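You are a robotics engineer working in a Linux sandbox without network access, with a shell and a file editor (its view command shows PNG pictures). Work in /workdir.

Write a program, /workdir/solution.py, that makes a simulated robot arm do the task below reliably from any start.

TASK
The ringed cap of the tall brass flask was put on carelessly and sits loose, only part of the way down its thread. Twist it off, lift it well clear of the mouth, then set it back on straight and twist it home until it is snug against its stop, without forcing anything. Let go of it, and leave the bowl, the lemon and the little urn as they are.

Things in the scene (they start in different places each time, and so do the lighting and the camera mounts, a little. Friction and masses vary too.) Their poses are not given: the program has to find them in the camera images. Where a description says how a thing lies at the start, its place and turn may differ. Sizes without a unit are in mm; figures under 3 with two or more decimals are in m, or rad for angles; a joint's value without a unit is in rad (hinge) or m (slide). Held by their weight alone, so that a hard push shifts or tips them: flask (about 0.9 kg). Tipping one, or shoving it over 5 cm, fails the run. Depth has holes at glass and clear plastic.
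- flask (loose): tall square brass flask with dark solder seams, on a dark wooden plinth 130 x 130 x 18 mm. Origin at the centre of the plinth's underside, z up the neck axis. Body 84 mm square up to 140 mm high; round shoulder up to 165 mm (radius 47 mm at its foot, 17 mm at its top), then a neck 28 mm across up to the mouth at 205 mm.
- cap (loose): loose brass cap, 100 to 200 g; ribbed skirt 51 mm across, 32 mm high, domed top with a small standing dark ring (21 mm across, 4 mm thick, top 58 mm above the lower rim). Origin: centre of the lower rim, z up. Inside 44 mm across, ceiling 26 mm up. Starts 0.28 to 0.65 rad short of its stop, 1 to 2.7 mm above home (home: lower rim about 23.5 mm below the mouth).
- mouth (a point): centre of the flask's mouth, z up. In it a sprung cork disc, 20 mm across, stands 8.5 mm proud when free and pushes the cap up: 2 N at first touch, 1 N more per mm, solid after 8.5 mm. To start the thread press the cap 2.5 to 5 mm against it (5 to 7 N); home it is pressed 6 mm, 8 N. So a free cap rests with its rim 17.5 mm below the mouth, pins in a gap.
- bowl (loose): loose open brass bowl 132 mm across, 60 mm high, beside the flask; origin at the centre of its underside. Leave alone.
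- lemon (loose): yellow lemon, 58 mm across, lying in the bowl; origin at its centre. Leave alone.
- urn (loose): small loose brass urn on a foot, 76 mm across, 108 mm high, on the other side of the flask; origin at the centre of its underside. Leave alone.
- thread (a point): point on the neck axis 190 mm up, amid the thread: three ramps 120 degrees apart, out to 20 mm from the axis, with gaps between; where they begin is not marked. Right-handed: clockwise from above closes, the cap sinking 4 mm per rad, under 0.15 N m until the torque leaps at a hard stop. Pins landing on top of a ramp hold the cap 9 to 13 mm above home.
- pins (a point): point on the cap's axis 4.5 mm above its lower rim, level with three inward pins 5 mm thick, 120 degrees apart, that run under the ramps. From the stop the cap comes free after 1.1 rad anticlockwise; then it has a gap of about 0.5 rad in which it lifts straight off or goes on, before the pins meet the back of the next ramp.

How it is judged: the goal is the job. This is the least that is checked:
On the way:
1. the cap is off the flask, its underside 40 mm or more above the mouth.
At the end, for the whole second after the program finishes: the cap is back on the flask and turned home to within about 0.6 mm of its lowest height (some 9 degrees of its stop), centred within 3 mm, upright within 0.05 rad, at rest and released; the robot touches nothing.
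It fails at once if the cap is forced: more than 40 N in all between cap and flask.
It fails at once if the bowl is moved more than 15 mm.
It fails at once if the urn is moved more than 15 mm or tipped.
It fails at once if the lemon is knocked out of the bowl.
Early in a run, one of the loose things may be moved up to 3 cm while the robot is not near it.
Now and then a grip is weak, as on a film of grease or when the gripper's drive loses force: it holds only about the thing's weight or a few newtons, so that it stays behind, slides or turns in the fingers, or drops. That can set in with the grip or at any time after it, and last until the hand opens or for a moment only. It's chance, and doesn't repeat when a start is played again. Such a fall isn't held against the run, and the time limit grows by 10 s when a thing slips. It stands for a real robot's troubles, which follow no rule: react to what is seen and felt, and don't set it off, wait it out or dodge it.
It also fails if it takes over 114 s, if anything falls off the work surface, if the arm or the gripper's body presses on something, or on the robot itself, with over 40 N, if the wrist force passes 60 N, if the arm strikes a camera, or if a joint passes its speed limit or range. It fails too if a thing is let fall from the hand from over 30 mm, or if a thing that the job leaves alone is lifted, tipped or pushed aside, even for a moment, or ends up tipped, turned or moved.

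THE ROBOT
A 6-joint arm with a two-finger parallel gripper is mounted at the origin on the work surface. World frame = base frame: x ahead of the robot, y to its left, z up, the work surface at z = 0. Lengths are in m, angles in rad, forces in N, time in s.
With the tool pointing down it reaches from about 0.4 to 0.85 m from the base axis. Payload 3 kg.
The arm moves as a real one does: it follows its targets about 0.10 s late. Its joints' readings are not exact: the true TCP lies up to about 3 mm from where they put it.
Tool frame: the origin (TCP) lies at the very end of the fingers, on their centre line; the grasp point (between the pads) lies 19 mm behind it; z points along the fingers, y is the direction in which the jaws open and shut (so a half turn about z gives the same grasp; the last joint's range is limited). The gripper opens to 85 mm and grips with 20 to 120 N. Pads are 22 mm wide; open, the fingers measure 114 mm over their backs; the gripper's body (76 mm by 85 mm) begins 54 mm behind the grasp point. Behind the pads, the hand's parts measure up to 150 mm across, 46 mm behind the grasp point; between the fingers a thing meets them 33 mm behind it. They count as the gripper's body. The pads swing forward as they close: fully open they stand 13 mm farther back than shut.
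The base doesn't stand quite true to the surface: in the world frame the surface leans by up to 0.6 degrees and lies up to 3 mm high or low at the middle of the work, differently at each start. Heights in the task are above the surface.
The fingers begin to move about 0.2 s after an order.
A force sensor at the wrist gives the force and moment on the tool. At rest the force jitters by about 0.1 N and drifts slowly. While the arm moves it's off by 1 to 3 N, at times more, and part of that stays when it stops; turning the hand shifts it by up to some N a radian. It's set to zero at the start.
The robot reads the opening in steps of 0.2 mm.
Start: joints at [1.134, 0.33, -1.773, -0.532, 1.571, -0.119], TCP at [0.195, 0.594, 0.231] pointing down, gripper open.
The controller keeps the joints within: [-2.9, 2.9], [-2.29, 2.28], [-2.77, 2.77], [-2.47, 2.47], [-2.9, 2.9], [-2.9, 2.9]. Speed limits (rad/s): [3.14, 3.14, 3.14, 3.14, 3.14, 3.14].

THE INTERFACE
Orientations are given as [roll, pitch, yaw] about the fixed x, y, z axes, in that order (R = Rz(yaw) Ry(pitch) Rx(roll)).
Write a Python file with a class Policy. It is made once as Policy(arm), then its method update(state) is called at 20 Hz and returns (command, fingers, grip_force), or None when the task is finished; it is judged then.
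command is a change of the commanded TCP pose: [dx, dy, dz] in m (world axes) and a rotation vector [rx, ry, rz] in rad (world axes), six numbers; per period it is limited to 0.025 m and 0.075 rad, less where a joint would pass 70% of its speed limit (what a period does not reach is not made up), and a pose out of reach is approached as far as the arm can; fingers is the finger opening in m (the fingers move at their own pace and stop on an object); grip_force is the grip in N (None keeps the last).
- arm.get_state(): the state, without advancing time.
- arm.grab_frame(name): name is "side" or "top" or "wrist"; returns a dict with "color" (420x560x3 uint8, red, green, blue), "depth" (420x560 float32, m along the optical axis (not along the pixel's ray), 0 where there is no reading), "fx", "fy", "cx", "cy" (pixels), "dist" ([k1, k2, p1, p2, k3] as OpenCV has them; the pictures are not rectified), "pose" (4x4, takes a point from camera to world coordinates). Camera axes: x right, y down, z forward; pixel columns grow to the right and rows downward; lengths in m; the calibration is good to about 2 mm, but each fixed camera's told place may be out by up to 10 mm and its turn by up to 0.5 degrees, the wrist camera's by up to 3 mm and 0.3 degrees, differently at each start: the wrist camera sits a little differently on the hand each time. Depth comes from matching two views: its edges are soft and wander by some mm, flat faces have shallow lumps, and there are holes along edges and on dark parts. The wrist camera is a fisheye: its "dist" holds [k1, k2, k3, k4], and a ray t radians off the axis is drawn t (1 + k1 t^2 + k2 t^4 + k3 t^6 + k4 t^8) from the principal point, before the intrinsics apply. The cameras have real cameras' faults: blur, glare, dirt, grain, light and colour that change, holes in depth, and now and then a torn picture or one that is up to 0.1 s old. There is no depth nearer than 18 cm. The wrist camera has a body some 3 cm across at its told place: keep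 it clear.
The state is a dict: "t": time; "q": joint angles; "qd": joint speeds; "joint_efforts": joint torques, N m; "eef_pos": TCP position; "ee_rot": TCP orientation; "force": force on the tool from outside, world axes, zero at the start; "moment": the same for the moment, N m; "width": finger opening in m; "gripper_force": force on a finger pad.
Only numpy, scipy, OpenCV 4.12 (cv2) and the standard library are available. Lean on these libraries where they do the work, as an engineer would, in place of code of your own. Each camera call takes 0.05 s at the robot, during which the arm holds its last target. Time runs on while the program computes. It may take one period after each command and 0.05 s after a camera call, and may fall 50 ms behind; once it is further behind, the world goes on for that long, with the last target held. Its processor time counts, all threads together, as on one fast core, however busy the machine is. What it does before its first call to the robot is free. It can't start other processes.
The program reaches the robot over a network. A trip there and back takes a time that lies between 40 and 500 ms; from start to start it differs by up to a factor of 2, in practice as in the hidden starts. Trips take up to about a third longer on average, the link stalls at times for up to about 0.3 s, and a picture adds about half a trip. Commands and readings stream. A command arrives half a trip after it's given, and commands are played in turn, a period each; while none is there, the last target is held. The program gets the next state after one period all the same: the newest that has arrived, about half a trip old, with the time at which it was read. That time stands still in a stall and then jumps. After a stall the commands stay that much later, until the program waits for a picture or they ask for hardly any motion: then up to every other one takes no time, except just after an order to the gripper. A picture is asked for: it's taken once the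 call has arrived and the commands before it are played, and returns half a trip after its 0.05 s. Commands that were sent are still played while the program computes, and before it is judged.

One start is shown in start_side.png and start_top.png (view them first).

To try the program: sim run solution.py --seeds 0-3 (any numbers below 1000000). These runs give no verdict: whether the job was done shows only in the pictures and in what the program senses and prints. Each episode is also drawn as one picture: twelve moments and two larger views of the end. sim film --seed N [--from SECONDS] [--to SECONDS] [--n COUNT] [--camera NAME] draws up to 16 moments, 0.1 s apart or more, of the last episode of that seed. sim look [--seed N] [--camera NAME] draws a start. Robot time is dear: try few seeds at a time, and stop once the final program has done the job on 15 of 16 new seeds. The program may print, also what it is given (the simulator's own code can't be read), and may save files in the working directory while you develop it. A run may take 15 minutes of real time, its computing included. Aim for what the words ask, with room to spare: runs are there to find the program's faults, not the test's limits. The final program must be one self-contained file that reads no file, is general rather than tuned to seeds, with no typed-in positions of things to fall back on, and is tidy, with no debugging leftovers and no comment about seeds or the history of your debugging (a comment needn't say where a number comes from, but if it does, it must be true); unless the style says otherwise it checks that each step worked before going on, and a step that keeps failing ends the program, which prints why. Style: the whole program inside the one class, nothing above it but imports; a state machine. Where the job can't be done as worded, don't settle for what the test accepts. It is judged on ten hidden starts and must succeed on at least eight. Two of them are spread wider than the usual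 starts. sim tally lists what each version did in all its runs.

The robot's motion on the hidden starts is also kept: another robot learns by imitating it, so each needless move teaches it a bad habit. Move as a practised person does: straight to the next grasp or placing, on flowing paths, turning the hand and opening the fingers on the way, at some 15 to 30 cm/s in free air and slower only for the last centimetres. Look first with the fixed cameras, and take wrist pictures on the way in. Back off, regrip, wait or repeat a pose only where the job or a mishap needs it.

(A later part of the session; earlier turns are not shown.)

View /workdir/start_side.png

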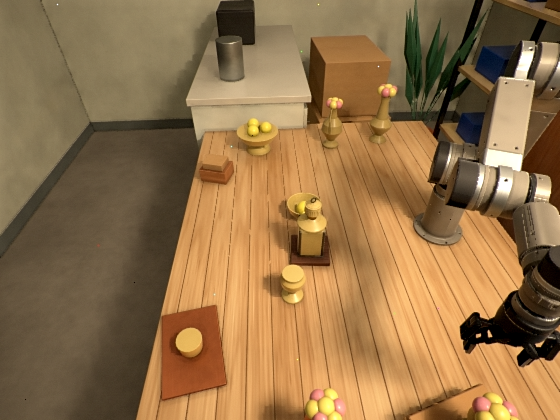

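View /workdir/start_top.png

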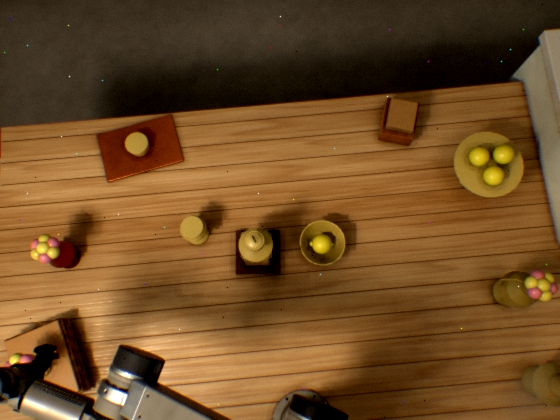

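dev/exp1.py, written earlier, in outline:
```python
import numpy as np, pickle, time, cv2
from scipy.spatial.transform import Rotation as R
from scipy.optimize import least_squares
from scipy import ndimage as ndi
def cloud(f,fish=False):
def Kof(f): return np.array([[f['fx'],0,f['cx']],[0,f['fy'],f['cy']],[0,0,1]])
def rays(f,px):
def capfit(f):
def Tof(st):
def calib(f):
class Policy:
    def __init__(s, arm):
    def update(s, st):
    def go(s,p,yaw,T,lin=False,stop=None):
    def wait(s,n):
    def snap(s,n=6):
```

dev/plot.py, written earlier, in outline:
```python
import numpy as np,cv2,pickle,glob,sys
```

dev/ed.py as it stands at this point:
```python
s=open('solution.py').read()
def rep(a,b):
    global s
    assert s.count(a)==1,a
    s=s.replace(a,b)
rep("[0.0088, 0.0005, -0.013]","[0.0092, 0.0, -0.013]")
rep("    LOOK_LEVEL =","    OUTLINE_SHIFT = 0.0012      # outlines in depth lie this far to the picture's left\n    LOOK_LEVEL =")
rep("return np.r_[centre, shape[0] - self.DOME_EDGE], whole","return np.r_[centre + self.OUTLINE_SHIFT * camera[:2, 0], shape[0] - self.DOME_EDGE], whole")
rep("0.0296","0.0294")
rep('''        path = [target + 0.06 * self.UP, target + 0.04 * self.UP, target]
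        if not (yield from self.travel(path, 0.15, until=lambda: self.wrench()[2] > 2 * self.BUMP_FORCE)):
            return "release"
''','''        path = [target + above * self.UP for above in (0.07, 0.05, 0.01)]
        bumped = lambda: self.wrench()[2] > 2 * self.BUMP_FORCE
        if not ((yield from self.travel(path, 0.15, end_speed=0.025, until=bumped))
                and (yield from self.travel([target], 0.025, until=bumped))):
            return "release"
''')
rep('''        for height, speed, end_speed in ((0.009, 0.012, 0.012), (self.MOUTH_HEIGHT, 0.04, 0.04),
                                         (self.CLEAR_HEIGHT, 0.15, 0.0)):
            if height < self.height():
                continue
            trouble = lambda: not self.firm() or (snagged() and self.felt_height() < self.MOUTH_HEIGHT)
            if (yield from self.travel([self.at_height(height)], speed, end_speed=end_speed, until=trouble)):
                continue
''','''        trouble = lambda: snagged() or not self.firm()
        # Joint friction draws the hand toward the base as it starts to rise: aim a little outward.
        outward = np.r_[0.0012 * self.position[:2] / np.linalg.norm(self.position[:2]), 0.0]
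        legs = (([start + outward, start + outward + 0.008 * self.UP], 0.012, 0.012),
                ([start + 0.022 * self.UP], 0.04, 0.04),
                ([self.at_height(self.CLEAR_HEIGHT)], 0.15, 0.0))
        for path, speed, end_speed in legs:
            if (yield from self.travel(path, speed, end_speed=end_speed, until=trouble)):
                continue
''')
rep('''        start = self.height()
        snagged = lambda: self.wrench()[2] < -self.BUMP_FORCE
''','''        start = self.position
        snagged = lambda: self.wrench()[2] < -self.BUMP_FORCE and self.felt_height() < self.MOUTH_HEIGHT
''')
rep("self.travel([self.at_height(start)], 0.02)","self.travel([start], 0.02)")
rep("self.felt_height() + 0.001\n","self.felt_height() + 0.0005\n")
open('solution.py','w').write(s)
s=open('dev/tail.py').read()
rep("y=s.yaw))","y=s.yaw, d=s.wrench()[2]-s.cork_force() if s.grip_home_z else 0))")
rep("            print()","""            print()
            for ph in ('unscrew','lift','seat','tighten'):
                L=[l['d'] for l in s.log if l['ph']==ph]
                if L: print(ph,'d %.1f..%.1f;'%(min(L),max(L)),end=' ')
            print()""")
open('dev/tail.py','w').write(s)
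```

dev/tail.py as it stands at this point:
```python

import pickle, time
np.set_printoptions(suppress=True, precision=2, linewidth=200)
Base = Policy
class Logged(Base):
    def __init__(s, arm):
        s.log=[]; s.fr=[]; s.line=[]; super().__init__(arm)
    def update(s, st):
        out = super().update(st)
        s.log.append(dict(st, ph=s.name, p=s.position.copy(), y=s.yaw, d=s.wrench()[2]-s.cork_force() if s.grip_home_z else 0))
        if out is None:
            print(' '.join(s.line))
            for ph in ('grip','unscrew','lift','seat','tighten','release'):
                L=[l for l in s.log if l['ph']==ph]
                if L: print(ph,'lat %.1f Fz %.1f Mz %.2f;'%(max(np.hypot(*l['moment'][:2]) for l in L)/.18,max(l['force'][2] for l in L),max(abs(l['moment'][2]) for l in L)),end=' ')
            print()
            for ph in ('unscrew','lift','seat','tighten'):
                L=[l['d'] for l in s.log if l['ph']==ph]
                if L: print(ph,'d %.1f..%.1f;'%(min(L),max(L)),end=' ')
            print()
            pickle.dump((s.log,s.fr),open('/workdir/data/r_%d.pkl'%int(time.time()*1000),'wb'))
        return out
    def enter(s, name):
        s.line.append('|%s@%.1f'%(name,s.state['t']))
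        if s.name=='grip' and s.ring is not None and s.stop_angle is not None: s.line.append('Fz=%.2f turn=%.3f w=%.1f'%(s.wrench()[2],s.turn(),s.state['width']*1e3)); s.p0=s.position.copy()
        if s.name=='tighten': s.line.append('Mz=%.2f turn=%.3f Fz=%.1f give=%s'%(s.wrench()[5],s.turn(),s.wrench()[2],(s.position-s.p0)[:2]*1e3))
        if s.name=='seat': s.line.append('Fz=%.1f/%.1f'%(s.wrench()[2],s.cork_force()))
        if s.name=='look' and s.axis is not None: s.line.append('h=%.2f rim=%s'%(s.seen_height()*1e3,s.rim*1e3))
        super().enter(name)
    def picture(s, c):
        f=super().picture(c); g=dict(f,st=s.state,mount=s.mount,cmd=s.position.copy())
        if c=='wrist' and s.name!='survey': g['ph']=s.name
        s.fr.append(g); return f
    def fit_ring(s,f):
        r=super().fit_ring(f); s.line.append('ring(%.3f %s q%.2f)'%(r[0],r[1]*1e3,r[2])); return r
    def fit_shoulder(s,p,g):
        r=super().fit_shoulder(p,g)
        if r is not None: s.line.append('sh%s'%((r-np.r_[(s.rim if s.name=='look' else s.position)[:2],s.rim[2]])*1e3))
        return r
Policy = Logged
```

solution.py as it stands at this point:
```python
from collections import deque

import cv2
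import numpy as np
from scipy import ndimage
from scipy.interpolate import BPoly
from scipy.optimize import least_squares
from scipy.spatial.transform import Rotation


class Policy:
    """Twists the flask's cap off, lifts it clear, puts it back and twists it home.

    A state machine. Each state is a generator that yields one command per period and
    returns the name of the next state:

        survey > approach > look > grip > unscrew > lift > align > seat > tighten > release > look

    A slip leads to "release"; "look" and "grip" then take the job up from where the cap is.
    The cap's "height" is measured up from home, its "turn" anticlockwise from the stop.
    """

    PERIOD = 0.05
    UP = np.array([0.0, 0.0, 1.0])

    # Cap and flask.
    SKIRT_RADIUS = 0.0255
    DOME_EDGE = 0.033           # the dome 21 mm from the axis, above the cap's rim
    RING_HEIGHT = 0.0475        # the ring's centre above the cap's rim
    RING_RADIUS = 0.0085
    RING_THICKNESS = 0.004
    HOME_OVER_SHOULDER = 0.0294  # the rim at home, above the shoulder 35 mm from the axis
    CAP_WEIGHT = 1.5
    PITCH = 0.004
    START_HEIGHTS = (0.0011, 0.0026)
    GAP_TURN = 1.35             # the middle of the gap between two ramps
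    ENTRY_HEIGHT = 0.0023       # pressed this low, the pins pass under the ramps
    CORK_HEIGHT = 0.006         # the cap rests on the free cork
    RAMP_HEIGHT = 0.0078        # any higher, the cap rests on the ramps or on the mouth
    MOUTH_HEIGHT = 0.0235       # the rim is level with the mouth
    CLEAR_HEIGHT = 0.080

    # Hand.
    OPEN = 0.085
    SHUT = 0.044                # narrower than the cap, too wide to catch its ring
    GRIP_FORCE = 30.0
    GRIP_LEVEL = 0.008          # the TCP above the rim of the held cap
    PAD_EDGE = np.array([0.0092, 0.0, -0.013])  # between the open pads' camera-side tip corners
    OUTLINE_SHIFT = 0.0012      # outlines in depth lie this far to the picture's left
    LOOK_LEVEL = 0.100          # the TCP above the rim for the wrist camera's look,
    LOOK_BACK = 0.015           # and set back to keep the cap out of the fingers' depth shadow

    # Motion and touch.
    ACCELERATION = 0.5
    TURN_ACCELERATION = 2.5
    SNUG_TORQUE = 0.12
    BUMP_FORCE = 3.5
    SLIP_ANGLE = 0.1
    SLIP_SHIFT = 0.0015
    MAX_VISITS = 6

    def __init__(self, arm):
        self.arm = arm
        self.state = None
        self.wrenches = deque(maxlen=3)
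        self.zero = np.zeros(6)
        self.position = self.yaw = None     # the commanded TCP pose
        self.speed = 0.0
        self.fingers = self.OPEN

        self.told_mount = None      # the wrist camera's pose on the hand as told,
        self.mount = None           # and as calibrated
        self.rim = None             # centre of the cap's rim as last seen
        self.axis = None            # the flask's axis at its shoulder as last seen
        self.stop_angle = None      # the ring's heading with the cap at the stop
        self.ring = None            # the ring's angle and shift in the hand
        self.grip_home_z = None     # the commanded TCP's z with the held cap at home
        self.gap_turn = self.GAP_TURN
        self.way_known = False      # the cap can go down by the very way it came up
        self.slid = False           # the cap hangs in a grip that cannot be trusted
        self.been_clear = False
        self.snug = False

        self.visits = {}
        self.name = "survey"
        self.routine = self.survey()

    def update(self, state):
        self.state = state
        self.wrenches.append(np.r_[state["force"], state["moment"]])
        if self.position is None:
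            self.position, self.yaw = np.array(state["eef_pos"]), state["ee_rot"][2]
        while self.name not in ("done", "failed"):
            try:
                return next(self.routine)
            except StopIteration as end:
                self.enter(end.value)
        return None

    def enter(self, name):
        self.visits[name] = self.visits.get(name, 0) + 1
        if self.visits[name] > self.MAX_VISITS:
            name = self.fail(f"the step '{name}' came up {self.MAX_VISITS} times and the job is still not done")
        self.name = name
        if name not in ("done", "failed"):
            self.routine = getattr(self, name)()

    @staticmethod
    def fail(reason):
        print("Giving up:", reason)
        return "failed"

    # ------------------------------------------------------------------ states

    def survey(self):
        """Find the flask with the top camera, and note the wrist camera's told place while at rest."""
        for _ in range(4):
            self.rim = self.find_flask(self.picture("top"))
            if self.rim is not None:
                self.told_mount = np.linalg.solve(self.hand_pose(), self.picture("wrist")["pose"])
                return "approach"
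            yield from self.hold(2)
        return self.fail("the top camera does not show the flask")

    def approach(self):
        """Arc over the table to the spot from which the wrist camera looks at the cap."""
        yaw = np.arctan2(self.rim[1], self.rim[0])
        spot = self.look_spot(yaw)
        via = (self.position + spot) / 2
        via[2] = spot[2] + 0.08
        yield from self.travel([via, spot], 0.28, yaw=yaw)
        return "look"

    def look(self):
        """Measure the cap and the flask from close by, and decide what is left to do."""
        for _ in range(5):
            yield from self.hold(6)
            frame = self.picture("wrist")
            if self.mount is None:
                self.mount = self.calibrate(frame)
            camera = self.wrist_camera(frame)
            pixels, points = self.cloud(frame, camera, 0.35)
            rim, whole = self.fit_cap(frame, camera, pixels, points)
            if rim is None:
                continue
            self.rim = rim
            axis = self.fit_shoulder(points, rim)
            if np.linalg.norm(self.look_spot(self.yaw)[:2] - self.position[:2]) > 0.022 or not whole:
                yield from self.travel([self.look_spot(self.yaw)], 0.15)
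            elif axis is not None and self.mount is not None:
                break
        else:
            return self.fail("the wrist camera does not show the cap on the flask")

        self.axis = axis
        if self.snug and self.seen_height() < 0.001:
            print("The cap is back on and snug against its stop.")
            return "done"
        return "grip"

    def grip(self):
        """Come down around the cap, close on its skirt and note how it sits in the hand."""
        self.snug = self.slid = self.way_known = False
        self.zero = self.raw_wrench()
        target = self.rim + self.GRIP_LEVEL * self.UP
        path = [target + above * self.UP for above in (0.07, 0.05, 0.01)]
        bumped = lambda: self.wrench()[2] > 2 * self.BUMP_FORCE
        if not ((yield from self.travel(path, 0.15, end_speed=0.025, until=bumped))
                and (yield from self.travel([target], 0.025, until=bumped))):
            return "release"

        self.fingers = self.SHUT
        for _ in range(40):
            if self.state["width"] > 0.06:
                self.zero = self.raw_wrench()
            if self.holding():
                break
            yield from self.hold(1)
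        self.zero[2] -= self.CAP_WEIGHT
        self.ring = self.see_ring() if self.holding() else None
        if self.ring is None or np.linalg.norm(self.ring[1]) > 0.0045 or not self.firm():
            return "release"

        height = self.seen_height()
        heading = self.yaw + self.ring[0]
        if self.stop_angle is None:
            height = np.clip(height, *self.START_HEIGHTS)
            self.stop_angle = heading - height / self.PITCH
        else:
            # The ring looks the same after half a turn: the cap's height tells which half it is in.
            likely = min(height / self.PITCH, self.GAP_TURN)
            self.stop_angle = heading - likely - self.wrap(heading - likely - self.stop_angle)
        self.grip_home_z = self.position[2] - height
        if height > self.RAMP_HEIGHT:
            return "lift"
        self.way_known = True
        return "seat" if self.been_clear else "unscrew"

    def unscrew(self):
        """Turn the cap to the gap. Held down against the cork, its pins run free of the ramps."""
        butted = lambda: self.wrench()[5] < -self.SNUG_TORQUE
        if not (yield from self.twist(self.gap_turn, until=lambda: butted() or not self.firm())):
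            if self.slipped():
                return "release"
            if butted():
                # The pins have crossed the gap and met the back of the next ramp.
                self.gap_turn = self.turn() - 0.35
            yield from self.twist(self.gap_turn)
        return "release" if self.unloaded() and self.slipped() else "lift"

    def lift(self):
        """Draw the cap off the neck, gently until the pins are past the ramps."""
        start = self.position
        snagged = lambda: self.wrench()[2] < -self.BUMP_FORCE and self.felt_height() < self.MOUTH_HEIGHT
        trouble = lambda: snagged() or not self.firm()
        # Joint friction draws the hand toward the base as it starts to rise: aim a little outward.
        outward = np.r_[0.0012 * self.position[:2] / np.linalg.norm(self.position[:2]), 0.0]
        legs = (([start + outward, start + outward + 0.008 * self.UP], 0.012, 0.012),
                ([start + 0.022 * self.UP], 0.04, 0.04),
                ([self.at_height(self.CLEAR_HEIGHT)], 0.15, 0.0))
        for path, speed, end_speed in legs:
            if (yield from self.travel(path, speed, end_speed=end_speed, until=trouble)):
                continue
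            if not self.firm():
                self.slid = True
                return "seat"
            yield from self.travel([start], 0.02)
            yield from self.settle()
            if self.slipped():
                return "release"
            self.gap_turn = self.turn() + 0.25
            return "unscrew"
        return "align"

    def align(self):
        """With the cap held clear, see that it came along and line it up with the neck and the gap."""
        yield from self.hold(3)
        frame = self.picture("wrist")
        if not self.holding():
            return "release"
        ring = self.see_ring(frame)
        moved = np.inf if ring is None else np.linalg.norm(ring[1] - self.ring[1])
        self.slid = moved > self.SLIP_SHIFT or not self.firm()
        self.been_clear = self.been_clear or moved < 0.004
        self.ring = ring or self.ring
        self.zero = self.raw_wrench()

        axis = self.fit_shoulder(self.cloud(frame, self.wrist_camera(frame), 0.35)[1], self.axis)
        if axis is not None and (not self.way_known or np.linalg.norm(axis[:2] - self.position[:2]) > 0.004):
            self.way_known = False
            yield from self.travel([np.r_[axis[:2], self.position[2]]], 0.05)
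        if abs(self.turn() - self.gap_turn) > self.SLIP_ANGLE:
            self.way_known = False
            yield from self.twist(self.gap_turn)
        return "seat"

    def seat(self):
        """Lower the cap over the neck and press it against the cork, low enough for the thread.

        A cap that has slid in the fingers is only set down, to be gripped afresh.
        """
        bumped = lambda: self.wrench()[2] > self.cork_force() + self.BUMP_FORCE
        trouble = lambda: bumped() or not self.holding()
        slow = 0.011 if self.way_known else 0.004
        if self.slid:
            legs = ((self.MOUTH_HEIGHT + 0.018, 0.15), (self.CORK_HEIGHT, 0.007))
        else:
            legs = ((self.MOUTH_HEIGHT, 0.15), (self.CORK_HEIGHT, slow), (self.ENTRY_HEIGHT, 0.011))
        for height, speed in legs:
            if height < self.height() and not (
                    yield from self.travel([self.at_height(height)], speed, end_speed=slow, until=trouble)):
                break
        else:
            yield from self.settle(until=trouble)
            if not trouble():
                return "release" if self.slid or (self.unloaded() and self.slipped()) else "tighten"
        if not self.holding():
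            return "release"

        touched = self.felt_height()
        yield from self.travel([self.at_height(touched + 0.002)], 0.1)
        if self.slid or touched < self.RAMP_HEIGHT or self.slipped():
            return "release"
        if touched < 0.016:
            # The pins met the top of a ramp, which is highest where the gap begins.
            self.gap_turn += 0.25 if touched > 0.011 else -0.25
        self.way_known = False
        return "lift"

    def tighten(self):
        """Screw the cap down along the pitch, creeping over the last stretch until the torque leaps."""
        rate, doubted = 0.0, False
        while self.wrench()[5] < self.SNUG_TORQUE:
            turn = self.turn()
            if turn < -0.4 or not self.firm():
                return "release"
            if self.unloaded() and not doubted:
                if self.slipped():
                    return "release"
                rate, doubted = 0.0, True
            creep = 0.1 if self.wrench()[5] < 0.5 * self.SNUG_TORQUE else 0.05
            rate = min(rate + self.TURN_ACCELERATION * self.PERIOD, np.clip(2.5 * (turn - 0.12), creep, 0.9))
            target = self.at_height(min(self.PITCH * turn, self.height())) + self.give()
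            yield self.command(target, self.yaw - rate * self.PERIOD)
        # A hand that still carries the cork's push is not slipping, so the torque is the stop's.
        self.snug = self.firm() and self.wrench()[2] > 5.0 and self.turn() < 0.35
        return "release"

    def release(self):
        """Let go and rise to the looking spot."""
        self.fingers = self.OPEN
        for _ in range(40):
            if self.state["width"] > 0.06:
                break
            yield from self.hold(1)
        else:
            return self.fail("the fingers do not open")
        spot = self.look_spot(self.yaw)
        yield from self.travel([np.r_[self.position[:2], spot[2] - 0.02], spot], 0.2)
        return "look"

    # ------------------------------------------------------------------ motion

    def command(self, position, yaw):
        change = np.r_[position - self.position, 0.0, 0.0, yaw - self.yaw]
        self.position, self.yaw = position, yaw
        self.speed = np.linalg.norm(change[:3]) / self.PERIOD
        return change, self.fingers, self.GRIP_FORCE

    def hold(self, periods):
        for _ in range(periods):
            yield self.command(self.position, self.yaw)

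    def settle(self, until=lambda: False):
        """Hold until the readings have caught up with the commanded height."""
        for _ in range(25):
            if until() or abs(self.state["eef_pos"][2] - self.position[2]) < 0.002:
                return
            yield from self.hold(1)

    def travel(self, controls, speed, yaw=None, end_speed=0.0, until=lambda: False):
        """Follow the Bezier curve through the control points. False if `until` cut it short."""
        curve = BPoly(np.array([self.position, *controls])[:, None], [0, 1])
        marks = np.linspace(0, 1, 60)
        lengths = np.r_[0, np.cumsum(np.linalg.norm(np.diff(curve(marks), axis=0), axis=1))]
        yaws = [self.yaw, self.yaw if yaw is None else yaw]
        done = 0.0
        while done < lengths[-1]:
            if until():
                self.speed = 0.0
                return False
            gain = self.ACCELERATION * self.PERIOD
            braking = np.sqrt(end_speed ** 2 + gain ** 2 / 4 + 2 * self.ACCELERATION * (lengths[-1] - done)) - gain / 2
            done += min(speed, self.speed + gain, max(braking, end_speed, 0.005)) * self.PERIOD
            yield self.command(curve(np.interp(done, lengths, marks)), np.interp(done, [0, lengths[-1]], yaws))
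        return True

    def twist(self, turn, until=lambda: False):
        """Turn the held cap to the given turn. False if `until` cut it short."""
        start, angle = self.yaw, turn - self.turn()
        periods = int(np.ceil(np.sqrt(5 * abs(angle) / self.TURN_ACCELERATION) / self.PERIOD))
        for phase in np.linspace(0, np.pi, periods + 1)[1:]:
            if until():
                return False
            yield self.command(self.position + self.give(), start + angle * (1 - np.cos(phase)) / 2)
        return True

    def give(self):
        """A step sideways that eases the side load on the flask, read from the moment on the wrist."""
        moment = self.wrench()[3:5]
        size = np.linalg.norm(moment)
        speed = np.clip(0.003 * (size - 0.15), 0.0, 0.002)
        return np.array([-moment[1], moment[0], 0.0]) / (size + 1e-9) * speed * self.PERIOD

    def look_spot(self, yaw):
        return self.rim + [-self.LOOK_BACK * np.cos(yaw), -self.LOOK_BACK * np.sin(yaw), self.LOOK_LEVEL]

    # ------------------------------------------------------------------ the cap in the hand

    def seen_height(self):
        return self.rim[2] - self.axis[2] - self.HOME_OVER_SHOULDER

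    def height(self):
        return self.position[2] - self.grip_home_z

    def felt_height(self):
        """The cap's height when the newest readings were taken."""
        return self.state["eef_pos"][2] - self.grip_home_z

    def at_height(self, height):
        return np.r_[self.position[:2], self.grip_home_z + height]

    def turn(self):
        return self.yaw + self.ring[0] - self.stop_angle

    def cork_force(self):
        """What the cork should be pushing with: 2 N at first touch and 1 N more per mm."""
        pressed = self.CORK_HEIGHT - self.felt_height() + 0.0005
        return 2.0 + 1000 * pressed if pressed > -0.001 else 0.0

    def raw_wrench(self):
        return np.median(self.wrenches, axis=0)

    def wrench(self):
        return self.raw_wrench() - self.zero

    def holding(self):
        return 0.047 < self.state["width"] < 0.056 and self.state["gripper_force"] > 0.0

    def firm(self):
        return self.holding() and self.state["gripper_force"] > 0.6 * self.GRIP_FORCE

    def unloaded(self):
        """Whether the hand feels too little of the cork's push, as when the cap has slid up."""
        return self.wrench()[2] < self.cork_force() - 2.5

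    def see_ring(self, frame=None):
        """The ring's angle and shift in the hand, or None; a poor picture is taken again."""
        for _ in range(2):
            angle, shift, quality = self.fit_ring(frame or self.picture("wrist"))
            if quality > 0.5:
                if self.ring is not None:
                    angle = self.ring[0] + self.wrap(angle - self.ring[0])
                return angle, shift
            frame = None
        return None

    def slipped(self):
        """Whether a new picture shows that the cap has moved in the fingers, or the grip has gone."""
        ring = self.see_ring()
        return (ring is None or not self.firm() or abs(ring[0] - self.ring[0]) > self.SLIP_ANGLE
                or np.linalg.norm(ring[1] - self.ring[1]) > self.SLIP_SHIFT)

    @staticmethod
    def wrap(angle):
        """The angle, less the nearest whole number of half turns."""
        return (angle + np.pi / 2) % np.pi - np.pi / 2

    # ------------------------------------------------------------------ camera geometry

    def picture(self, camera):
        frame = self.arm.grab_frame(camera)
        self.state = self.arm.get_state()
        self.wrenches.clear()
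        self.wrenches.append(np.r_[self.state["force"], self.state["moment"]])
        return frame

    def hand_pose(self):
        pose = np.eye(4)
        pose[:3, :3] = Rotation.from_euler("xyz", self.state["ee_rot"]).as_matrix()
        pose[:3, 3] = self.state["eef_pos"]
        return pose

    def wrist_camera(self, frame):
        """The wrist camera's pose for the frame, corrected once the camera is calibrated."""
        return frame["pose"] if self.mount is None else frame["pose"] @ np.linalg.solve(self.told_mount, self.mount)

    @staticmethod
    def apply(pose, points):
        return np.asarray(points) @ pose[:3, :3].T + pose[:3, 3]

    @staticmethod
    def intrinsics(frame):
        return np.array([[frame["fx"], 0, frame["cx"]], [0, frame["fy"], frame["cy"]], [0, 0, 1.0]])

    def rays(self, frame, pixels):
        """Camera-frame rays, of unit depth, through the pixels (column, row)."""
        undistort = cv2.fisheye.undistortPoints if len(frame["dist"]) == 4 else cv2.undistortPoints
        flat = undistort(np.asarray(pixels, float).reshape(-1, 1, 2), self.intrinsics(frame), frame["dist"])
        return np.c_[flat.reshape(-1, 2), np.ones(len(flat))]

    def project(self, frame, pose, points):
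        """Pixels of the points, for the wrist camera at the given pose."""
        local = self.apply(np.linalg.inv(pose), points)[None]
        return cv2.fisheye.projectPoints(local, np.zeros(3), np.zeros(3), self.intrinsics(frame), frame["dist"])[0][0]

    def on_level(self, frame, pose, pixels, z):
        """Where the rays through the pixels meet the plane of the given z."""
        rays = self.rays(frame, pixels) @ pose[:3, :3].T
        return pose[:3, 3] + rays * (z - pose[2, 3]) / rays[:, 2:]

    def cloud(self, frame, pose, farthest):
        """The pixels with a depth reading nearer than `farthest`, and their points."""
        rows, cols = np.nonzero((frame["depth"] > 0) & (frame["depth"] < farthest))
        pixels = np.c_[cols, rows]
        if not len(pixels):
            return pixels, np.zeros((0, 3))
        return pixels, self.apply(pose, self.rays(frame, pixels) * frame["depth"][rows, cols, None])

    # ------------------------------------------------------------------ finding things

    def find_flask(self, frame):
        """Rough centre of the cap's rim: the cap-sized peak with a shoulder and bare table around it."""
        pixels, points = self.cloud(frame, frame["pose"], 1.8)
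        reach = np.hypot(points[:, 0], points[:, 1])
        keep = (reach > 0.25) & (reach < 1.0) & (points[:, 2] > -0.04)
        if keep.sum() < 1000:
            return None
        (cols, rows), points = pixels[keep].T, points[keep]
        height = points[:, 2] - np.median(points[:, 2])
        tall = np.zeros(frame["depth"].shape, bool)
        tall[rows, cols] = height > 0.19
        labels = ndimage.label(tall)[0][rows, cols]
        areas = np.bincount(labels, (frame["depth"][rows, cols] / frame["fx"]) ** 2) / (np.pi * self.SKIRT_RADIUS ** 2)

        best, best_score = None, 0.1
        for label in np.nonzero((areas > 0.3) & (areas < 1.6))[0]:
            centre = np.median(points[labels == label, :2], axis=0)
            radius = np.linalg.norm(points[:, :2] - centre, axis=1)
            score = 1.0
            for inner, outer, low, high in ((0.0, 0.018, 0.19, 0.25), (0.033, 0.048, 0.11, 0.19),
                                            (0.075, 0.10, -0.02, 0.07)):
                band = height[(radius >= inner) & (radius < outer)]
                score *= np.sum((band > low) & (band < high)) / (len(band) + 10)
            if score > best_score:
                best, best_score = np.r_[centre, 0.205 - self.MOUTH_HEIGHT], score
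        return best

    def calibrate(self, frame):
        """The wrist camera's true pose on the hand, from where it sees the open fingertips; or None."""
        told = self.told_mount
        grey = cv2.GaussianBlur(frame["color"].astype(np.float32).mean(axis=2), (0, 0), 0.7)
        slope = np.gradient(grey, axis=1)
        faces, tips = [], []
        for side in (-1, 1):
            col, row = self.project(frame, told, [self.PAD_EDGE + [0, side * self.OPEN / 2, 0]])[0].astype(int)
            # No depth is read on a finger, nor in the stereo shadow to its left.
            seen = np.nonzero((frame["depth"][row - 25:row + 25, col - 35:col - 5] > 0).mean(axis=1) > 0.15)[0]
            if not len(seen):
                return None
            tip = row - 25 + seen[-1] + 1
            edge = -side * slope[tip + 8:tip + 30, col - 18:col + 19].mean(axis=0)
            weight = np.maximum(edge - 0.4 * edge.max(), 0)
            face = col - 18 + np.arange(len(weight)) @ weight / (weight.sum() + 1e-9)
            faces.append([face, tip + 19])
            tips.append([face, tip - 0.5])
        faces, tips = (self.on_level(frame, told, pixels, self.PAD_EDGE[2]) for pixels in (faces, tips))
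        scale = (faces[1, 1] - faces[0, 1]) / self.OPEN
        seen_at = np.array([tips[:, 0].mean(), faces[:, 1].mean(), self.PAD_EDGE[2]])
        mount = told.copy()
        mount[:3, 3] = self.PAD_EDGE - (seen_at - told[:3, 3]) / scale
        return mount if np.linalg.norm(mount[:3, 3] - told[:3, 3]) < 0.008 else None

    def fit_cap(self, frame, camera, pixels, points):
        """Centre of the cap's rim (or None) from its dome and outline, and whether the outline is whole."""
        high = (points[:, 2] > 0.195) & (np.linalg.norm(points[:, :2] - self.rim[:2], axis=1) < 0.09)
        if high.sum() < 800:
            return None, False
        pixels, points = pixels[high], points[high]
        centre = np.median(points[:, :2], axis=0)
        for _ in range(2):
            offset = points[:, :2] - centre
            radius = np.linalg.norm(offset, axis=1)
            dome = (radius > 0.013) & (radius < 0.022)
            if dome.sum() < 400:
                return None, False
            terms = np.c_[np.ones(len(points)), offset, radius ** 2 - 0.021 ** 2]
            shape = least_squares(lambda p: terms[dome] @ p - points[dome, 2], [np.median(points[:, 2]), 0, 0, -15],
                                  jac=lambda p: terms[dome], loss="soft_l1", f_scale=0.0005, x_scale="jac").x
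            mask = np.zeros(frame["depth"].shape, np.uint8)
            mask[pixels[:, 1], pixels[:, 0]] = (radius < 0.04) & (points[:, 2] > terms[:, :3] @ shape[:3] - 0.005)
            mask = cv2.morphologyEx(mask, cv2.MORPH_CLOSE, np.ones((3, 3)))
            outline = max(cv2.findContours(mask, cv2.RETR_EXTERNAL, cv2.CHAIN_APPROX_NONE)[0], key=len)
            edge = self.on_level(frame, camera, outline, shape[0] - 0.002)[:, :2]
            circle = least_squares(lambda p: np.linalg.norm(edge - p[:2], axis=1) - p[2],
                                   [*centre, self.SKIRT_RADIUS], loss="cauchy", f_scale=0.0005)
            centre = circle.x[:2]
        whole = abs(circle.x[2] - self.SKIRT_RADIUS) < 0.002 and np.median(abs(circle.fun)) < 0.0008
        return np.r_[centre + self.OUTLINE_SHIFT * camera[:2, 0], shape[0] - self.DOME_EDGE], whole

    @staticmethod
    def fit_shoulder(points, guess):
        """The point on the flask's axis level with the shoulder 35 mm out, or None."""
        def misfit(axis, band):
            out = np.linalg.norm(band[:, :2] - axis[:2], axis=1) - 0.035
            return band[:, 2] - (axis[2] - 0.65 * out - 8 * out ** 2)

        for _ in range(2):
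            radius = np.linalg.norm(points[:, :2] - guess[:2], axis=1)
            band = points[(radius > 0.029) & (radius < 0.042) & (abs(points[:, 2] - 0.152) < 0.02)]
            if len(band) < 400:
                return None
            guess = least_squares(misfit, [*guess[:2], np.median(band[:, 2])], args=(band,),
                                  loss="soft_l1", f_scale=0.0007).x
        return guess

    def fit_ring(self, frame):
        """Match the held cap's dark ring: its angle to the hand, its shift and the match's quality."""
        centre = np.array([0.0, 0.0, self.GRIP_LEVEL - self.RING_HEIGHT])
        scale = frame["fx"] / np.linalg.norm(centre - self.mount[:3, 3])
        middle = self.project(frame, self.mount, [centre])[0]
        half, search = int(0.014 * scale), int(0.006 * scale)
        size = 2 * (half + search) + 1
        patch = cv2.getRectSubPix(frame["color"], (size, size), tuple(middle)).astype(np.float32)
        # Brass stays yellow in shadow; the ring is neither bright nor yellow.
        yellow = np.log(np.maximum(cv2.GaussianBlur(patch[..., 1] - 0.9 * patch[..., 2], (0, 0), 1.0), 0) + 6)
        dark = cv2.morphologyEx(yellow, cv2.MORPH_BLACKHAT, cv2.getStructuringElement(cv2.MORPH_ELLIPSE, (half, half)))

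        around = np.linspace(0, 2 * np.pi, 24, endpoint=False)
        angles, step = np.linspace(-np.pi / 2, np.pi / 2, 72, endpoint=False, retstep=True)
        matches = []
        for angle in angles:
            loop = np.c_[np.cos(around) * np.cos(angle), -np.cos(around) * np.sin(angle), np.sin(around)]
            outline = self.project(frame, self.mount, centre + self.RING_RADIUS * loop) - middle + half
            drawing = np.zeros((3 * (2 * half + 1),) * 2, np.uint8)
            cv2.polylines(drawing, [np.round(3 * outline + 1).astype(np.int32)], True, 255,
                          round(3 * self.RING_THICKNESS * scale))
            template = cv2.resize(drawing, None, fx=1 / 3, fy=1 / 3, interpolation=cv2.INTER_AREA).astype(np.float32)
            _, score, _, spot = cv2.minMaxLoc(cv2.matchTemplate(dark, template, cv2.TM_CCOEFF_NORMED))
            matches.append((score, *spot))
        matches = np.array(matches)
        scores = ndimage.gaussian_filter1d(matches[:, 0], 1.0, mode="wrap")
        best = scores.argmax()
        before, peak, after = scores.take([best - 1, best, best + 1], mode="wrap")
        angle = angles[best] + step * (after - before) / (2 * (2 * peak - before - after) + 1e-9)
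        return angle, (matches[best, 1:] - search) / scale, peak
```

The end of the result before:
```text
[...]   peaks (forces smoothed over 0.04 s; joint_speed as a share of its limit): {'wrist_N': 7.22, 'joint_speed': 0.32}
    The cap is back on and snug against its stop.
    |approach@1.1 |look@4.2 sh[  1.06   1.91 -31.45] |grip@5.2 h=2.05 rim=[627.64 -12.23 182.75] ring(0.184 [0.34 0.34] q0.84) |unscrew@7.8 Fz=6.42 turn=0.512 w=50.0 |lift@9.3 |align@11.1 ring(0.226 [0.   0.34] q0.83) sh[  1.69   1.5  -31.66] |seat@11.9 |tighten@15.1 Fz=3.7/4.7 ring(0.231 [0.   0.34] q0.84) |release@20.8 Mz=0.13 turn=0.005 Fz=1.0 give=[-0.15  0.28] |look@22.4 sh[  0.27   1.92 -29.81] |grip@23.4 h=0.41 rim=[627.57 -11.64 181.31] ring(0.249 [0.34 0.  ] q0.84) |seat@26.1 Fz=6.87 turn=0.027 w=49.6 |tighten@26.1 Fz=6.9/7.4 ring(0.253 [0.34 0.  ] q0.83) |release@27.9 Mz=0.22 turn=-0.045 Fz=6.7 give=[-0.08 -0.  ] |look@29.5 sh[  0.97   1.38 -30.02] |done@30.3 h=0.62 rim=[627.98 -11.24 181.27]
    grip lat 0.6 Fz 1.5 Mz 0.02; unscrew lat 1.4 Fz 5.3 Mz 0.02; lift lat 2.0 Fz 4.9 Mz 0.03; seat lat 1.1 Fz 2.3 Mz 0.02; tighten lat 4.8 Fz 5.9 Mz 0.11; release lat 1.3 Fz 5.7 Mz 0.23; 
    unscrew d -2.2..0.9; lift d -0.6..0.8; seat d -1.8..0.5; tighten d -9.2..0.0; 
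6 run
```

```bash
cd /workdir; cat > dev/t3.py <<'E'
import sys; sys.path.insert(0,'.')
import numpy as np,cv2,pickle,glob
from solution import *
from exp1 import Tof
from plot import plot
np.set_printoptions(suppress=True,linewidth=250,precision=2)
p=Policy(None); out=[];k=0
for name in sorted(glob.glob('data/r_*.pkl'))[2:]:
    log,fr=pickle.load(open(name,'rb'))
    L=[f for f in fr if f.get('ph')=='look']
    if not any(l['ph']=='tighten' for l in log): continue
    if len(L)>2: cv2.imwrite('pics/p%d.png'%k,plot(log,4.5)); k+=1
    p.told_mount=np.linalg.solve(Tof(fr[1]['st']),fr[1]['pose']); p.mount=p.calibrate(L[0]); row=[]
    for f in (L[0],L[-1]):
        p.rim=p.find_flask(fr[0]); cam=p.wrist_camera(f); px,pts=p.cloud(f,cam,.35); rim,_=p.fit_cap(f,cam,px,pts); ax=p.fit_shoulder(pts,rim)
        r=np.linalg.norm(pts[:,:2]-rim[:2],axis=1); m=(r>.029)&(r<.042)&(abs(pts[:,2]-.152)<.02); o=r[m]-.035
        row+=[rim[2]-ax[2],rim[2]-np.median(pts[m,2]+.65*o+8*o*o),rim[2]]
    out.append(np.array(row)*1e3)
o=np.array(out); print(o); print('final mean',o[:,3:5].mean(0),'sd',o[:,3:5].std(0),o[:,3:5].mean(1).std())
d=o[:,2]-o[:,5]; print('start',(o[:,:2]-d[:,None]).mean(0),(o[:,:2]-d[:,None]).std(0))
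E
python3 dev/t3.py
```

View /workdir/pics/p0.png

View /workdir/pics/p1.png

```text
[[ 30.81  31.08 178.34  29.32  30.14 176.94]
 [ 30.72  30.83 182.06  29.18  29.91 180.95]
 [ 31.6   31.53 181.64  29.68  29.97 179.8 ]
 [ 30.62  31.18 180.66  29.37  30.42 179.52]
 [ 30.5   31.51 179.83  28.74  30.27 178.28]
 [ 31.81  32.44 185.49  29.43  30.35 182.94]
 [ 31.    31.29 183.61  29.61  30.1  182.2 ]
 [ 31.46  32.58 182.6   30.06  30.33 180.3 ]
 [ 31.43  31.89 182.96  29.45  29.82 180.63]
 [ 30.35  30.47 181.43  29.14  29.91 180.19]
 [ 30.04  31.09 179.62  29.26  29.9  178.4 ]
 [ 31.45  31.18 182.74  30.02  30.21 181.27]]
final mean [29.44 30.11] sd [0.35 0.2 ] 0.21891172246819074
start [29.35 29.79] [0.33 0.25]
```

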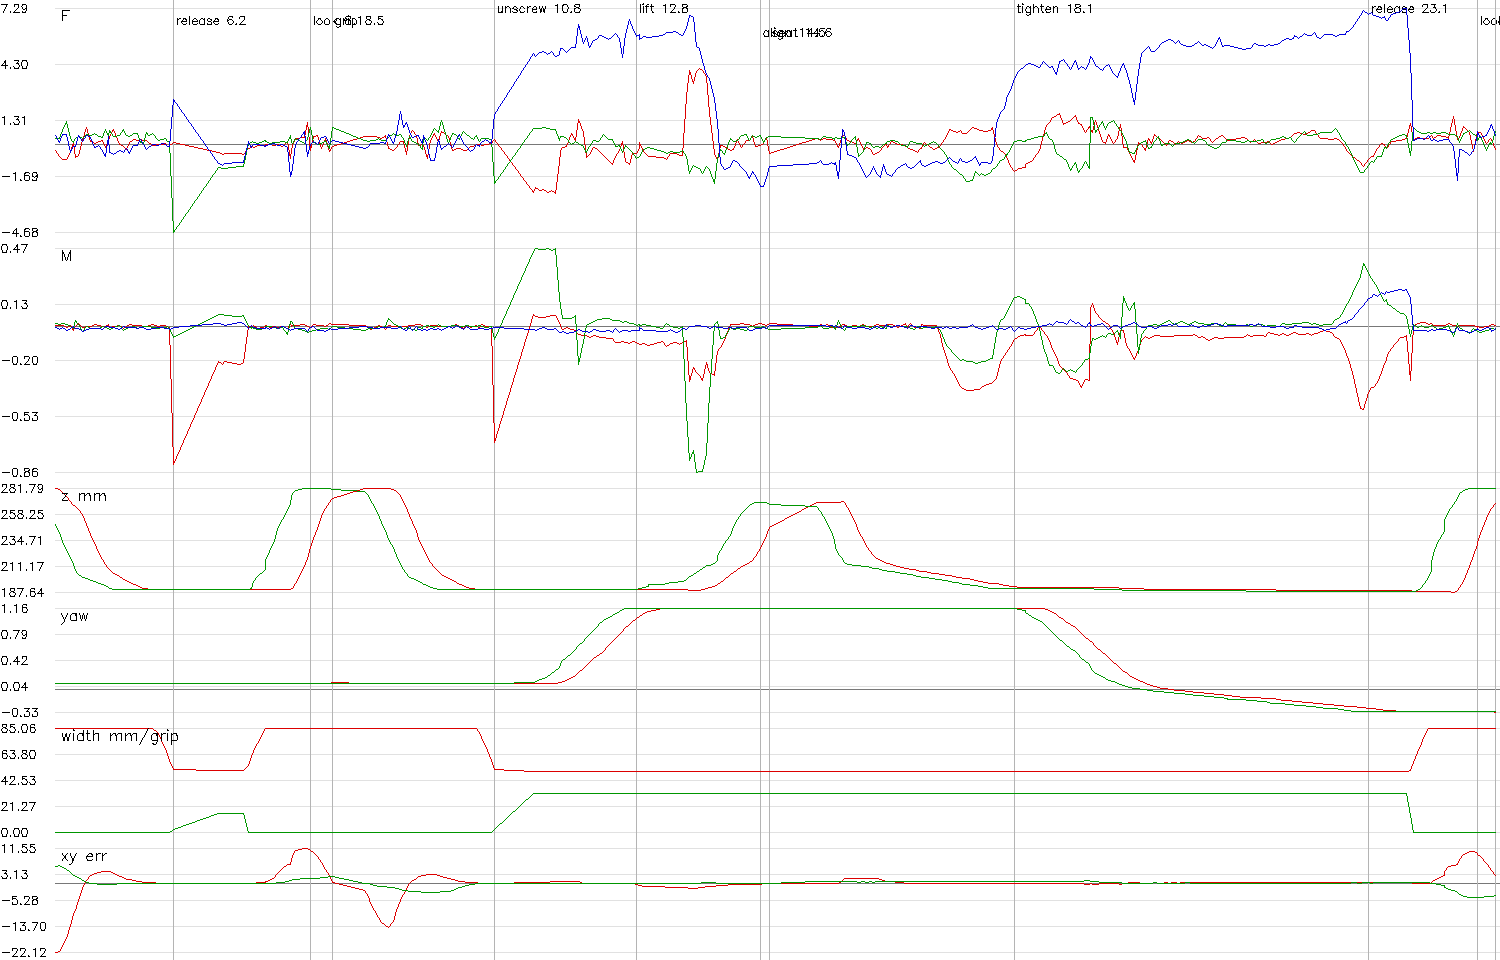

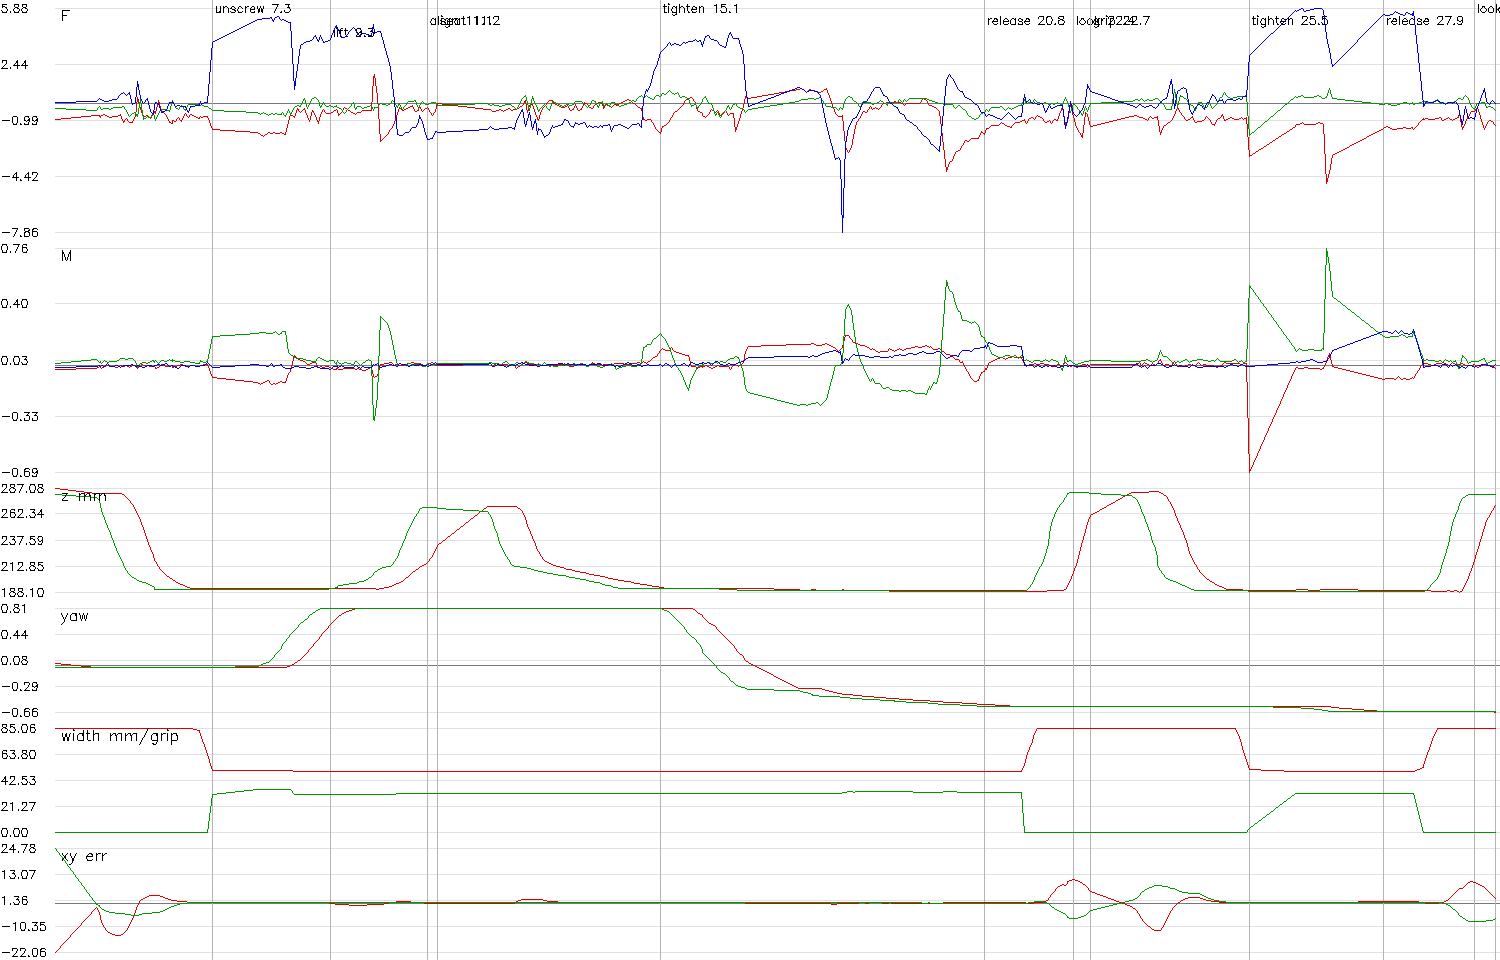

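```bash
cd /workdir; cat > dev/ed.py <<'E'
s=open('solution.py').read()
def rep(a,b):
    global s
    assert s.count(a)==1,a
    s=s.replace(a,b)
rep("0.0294","0.0299")
rep("ENTRY_HEIGHT = 0.0023","ENTRY_HEIGHT = 0.0018")
rep("deque(maxlen=3)","deque(maxlen=6)")
rep("np.median(self.wrenches, axis=0)","np.median(list(self.wrenches)[-3:], axis=0)")
rep("return self.wrench()[2] < self.cork_force() - 2.5","return np.max(self.wrenches, axis=0)[2] - self.zero[2] < self.cork_force() - 2.5")
a=s.index('        self.fingers = self.SHUT'); b=s.index('        heading = self.yaw')
s=s[:a]+'''        if not (yield from self.shut_fingers()):
            if not ((yield from self.open_fingers()) and (yield from self.shut_fingers())):
                return "release"
        self.ring = self.see_ring()
        if self.ring is None or np.linalg.norm(self.ring[1]) > 0.0045 or not self.firm():
            return "release"

        height = self.seen_height
'''+s[b:]
rep('''        self.fingers = self.OPEN
        for _ in range(40):
            if self.state["width"] > 0.06:
                break
            yield from self.hold(1)
        else:
            return''','''        if not (yield from self.open_fingers()):
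            return''')
rep('''    def settle(self''','''    def open_fingers(self):
        self.fingers = self.OPEN
        for _ in range(40):
            if self.state["width"] > 0.06:
                return True
            yield from self.hold(1)
        return False

    def shut_fingers(self):
        """Close on the cap, zeroing the force readings just before the touch. False unless the grip is firm."""
        self.fingers = self.SHUT
        pressing = 0
        for _ in range(40):
            if self.state["width"] > 0.06:
                self.zero = self.raw_wrench() - [0, 0, self.CAP_WEIGHT, 0, 0, 0]
            pressing += self.holding()
            if self.firm() or pressing > 6:
                break
            yield from self.hold(1)
        return self.firm()

    def settle(self''')
rep('''        self.axis = axis
        if self.snug and self.seen_height() < 0.001:''','''        self.axis = axis
        shoulder = np.median(self.shoulder_levels(self.on_shoulder(points, rim), rim))
        self.seen_height = rim[2] - shoulder - self.HOME_OVER_SHOULDER
        if self.snug and self.seen_height < 0.001:''')
rep('''    def seen_height(self):
        return self.rim[2] - self.axis[2] - self.HOME_OVER_SHOULDER

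''','')
rep('''        self.stop_angle = None ''','''        self.seen_height = None     # the cap's height as last seen
        self.stop_angle = None ''')
a=s.index('    @staticmethod\n    def fit_shoulder'); b=s.index('    def fit_ring')
s=s[:a]+'''    @staticmethod
    def on_shoulder(points, axis):
        radius = np.linalg.norm(points[:, :2] - axis[:2], axis=1)
        return points[(radius > 0.029) & (radius < 0.042) & (abs(points[:, 2] - 0.152) < 0.02)]

    @staticmethod
    def shoulder_levels(band, axis):
        """Each point's z, carried along the shoulder's profile to 35 mm from the axis."""
        out = np.linalg.norm(band[:, :2] - axis[:2], axis=1) - 0.035
        return band[:, 2] + 0.65 * out + 8 * out ** 2

    def fit_shoulder(self, points, guess):
        """The point on the flask's axis level with the middle of its shoulder, or None."""
        for _ in range(2):
            band = self.on_shoulder(points, guess)
            if len(band) < 400:
                return None
            guess = least_squares(lambda axis: self.shoulder_levels(band, axis) - axis[2],
                                  [*guess[:2], np.median(band[:, 2])], loss="soft_l1", f_scale=0.0007).x
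        return guess

'''+s[b:]
a=s.index('    def tighten'); b=s.index('        # A hand that still')
s=s[:a]+'''    def tighten(self):
        """Screw the cap down just ahead of the ramps, creeping over the last stretch until the torque leaps."""
        rate, lead, doubted = 0.0, 0.0007, False
        while self.wrench()[5] < self.SNUG_TORQUE:
            turn = self.turn()
            if turn < -0.4 or not self.firm():
                return "release"
            if self.unloaded() and not doubted:
                if self.slipped():
                    return "release"
                rate, lead, doubted = 0.0, lead + 0.001, True
            touching = self.wrench()[5] > 0.5 * self.SNUG_TORQUE
            creep = 0.05 if touching else 0.1
            rate = min(rate + self.TURN_ACCELERATION * self.PERIOD, np.clip(2.5 * (turn - 0.12), creep, 0.9))
            sink = np.clip(self.height() - (self.PITCH * turn - lead), 0.0, 0.005 * self.PERIOD)
            if self.wrench()[2] > 9.0:
                sink = 0.0
            yield self.command(self.position - sink * self.UP + self.give(), self.yaw - rate * self.PERIOD)
'''+s[b:]
open('solution.py','w').write(s)
s=open('dev/tail.py').read()
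rep("s.seen_height()","s.seen_height")
open('dev/tail.py','w').write(s)
E
python3 dev/ed.py
cat > dev/drop.py <<'E'
class Policy(Logged):
    did=False
    def align(s):
        if not s.did:
            s.did=True; s.fingers=0.053
            yield from s.hold(10); s.fingers=s.SHUT
        return (yield from super().align())
E
cat solution.py dev/tail.py dev/drop.py > dev/run.py; sim run dev/run.py --seeds 28-31 | grep -v 'drawn\|printed'; python3 dev/plot.py r 4
```

```text
seed 28: ran (43.81 s, 0.68 s of it while the program computed)
  peaks (forces smoothed over 0.04 s; joint_speed as a share of its limit): {'wrist_N': 9.76, 'joint_speed': 0.33}
    The cap is back on and snug against its stop.
    |approach@1.1 |look@4.1 sh[  0.12   1.07 -31.6 ] |grip@5.2 h=1.68 rim=[544.54  12.33 185.1 ] ring(0.220 [-0.33  0.33] q0.79) |unscrew@8.0 Fz=4.37 turn=0.419 w=49.6 |lift@9.5 |align@11.2 |release@12.6 |look@13.8 sh[ -0.96   1.06 -35.46] |grip@14.8 h=5.49 rim=[545.8   12.66 188.48] ring(-0.252 [0.67 0.33] q0.82) |unscrew@17.7 Fz=0.83 turn=0.878 w=50.0 |lift@18.8 |align@20.6 ring(-0.234 [0.67 0.67] q0.83) sh[ -0.41   0.87 -35.71] |seat@21.4 |tighten@24.7 Fz=3.4/4.9 ring(-0.230 [0.67 0.33] q0.74) |release@32.9 Mz=0.13 turn=-0.306 Fz=2.4 give=[-0.09  0.01] |look@34.6 sh[ -0.44   0.69 -29.59] |grip@35.6 h=0.02 rim=[545.15  13.27 182.8 ] ring(-0.162 [0.67 0.33] q0.87) |seat@38.5 Fz=7.38 turn=-0.233 w=50.0 |tighten@38.5 Fz=7.4/7.7 |release@39.6 Mz=0.14 turn=-0.326 Fz=10.5 give=[-1.05 -0.36] |look@41.2 sh[  0.58   1.36 -29.96] |done@42.3 h=0.10 rim=[544.83  13.63 182.83]
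    grip lat 0.3 Fz 2.0 Mz 0.02; unscrew lat 1.5 Fz 4.2 Mz 0.03; lift lat 3.0 Fz 6.1 Mz 0.17; seat lat 0.9 Fz 2.5 Mz 0.03; tighten lat 4.1 Fz 9.2 Mz 0.15; release lat 3.4 Fz 10.1 Mz 0.20; 
    unscrew d -1.9..0.2; lift d -2.9..0.8; seat d -1.9..1.7; tighten d -9.5..1.7; 
seed 29: ran (37.35 s, 0.73 s of it while the program computed)
  peaks (forces smoothed over 0.04 s; joint_speed as a share of its limit): {'wrist_N': 6.68, 'joint_speed': 0.33}
    The cap is back on and snug against its stop.
    |approach@0.9 |look@3.8 sh[ -0.89   0.22 -30.96] |grip@4.6 h=1.50 rim=[444.1    4.37 183.67] ring(0.182 [0.   0.33] q0.74) |unscrew@7.3 Fz=0.89 turn=0.375 w=49.8 ring(0.230 [0.   0.67] q0.75) |release@8.1 |look@9.6 sh[ -0.03  -0.78 -31.8 ] |grip@10.4 h=1.89 rim=[444.09   5.18 184.16] ring(0.227 [0.   0.33] q0.78) |unscrew@13.0 Fz=5.18 turn=0.423 w=49.4 |lift@14.6 |align@16.3 |release@17.6 |look@18.6 sh[  0.78   1.02 -35.44] |grip@19.4 h=4.98 rim=[443.16   2.77 187.88] ring(0.102 [-0.33  0.67] q0.83) |unscrew@22.0 Fz=1.74 turn=1.225 w=49.8 |lift@22.7 |align@24.4 ring(0.176 [-0.33  0.67] q0.83) sh[  0.85   1.25 -35.76] |seat@25.0 |tighten@28.1 Fz=4.0/5.0 |release@33.5 Mz=0.16 turn=-0.162 Fz=7.8 give=[-0.25  0.35] |look@35.1 sh[  0.99   0.06 -29.81] |done@35.9 h=-0.41 rim=[442.73   4.11 181.98]
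    grip lat 0.3 Fz 2.1 Mz 0.03; unscrew lat 5.0 Fz 5.5 Mz 0.06; lift lat 5.3 Fz 5.6 Mz 0.03; seat lat 1.5 Fz 2.1 Mz 0.02; tighten lat 2.8 Fz 6.5 Mz 0.15; release lat 2.5 Fz 6.1 Mz 0.24; 
    unscrew d -5.5..0.1; lift d -1.3..1.7; seat d -2.2..1.0; tighten d -2.3..-0.3; 
seed 30: ran (30.51 s, 0.45 s of it while the program computed)
  peaks (forces smoothed over 0.04 s; joint_speed as a share of its limit): {'wrist_N': 6.74, 'joint_speed': 0.35}
    The cap is back on and snug against its stop.
    |approach@0.8 |look@4.1 sh[  0.71   1.35 -30.5 ] |grip@4.8 h=0.57 rim=[ 531.7  -108.16  180.59] ring(0.596 [0.   0.34] q0.81) |unscrew@7.4 Fz=6.52 turn=0.275 w=50.4 |lift@9.1 |align@10.8 |release@12.0 |look@13.0 sh[  0.16   2.08 -35.38] |grip@13.7 h=4.77 rim=[ 532.21 -109.53  184.98] ring(0.590 [-0.68  0.68] q0.87) |unscrew@16.1 Fz=2.05 turn=1.344 w=50.4 |lift@16.4 |align@18.1 ring(0.573 [-0.68  0.68] q0.88) sh[  0.29   1.46 -35.54] |seat@18.8 |tighten@21.9 Fz=3.2/5.0 |release@26.7 Mz=0.14 turn=-0.127 Fz=7.0 give=[-0.06  0.29] |look@28.3 sh[  1.54   1.03 -29.61] |done@29.1 h=-0.54 rim=[ 531.73 -108.54  179.02]
    grip lat 5.3 Fz 1.6 Mz 0.03; unscrew lat 1.5 Fz 5.8 Mz 0.04; lift lat 2.5 Fz 6.4 Mz 0.04; seat lat 0.9 Fz 1.5 Mz 0.03; tighten lat 2.0 Fz 5.5 Mz 0.14; release lat 1.6 Fz 7.0 Mz 0.21; 
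    unscrew d -1.1..0.5; lift d -1.8..3.4; seat d -2.9..1.0; tighten d -3.1..-0.7; 
seed 31: ran (31.52 s, 0.72 s of it while the program computed)
  peaks (forces smoothed over 0.04 s; joint_speed as a share of its limit): {'wrist_N': 7.85, 'joint_speed': 0.35}
    The cap is back on and snug against its stop.
    |approach@0.9 |look@4.1 sh[  1.09   1.25 -31.01] |grip@4.9 h=0.76 rim=[591.32 -52.8  182.08] ring(0.370 [-0.33  0.  ] q0.84) |unscrew@7.3 Fz=6.28 turn=0.275 w=49.8 |lift@8.9 |align@10.7 |release@12.0 |look@13.1 sh[  1.73   1.94 -35.29] |grip@13.9 h=4.26 rim=[591.55 -53.81 186.48] ring(0.378 [-0.33  0.33] q0.85) |unscrew@16.4 Fz=1.86 turn=1.358 w=49.8 |lift@16.7 |align@18.4 ring(0.372 [-0.33  0.33] q0.84) sh[  1.6    2.25 -35.5 ] |seat@19.0 |tighten@22.2 Fz=2.9/5.1 ring(0.363 [-0.66  0.  ] q0.84) |release@27.6 Mz=0.12 turn=-0.103 Fz=7.7 give=[-0.03  0.3 ] |look@29.2 sh[ -0.23   1.39 -29.35] |done@30.0 h=-0.07 rim=[591.41 -52.89 180.82]
    grip lat 0.5 Fz 1.8 Mz 0.02; unscrew lat 2.8 Fz 5.4 Mz 0.02; lift lat 3.1 Fz 5.7 Mz 0.02; seat lat 1.3 Fz 1.5 Mz 0.03; tighten lat 1.9 Fz 6.3 Mz 0.12; release lat 4.7 Fz 7.1 Mz 0.26; 
    unscrew d -1.7..-0.0; lift d -2.7..1.7; seat d -3.8..0.3; tighten d -7.8..-1.5; 
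4 run
```

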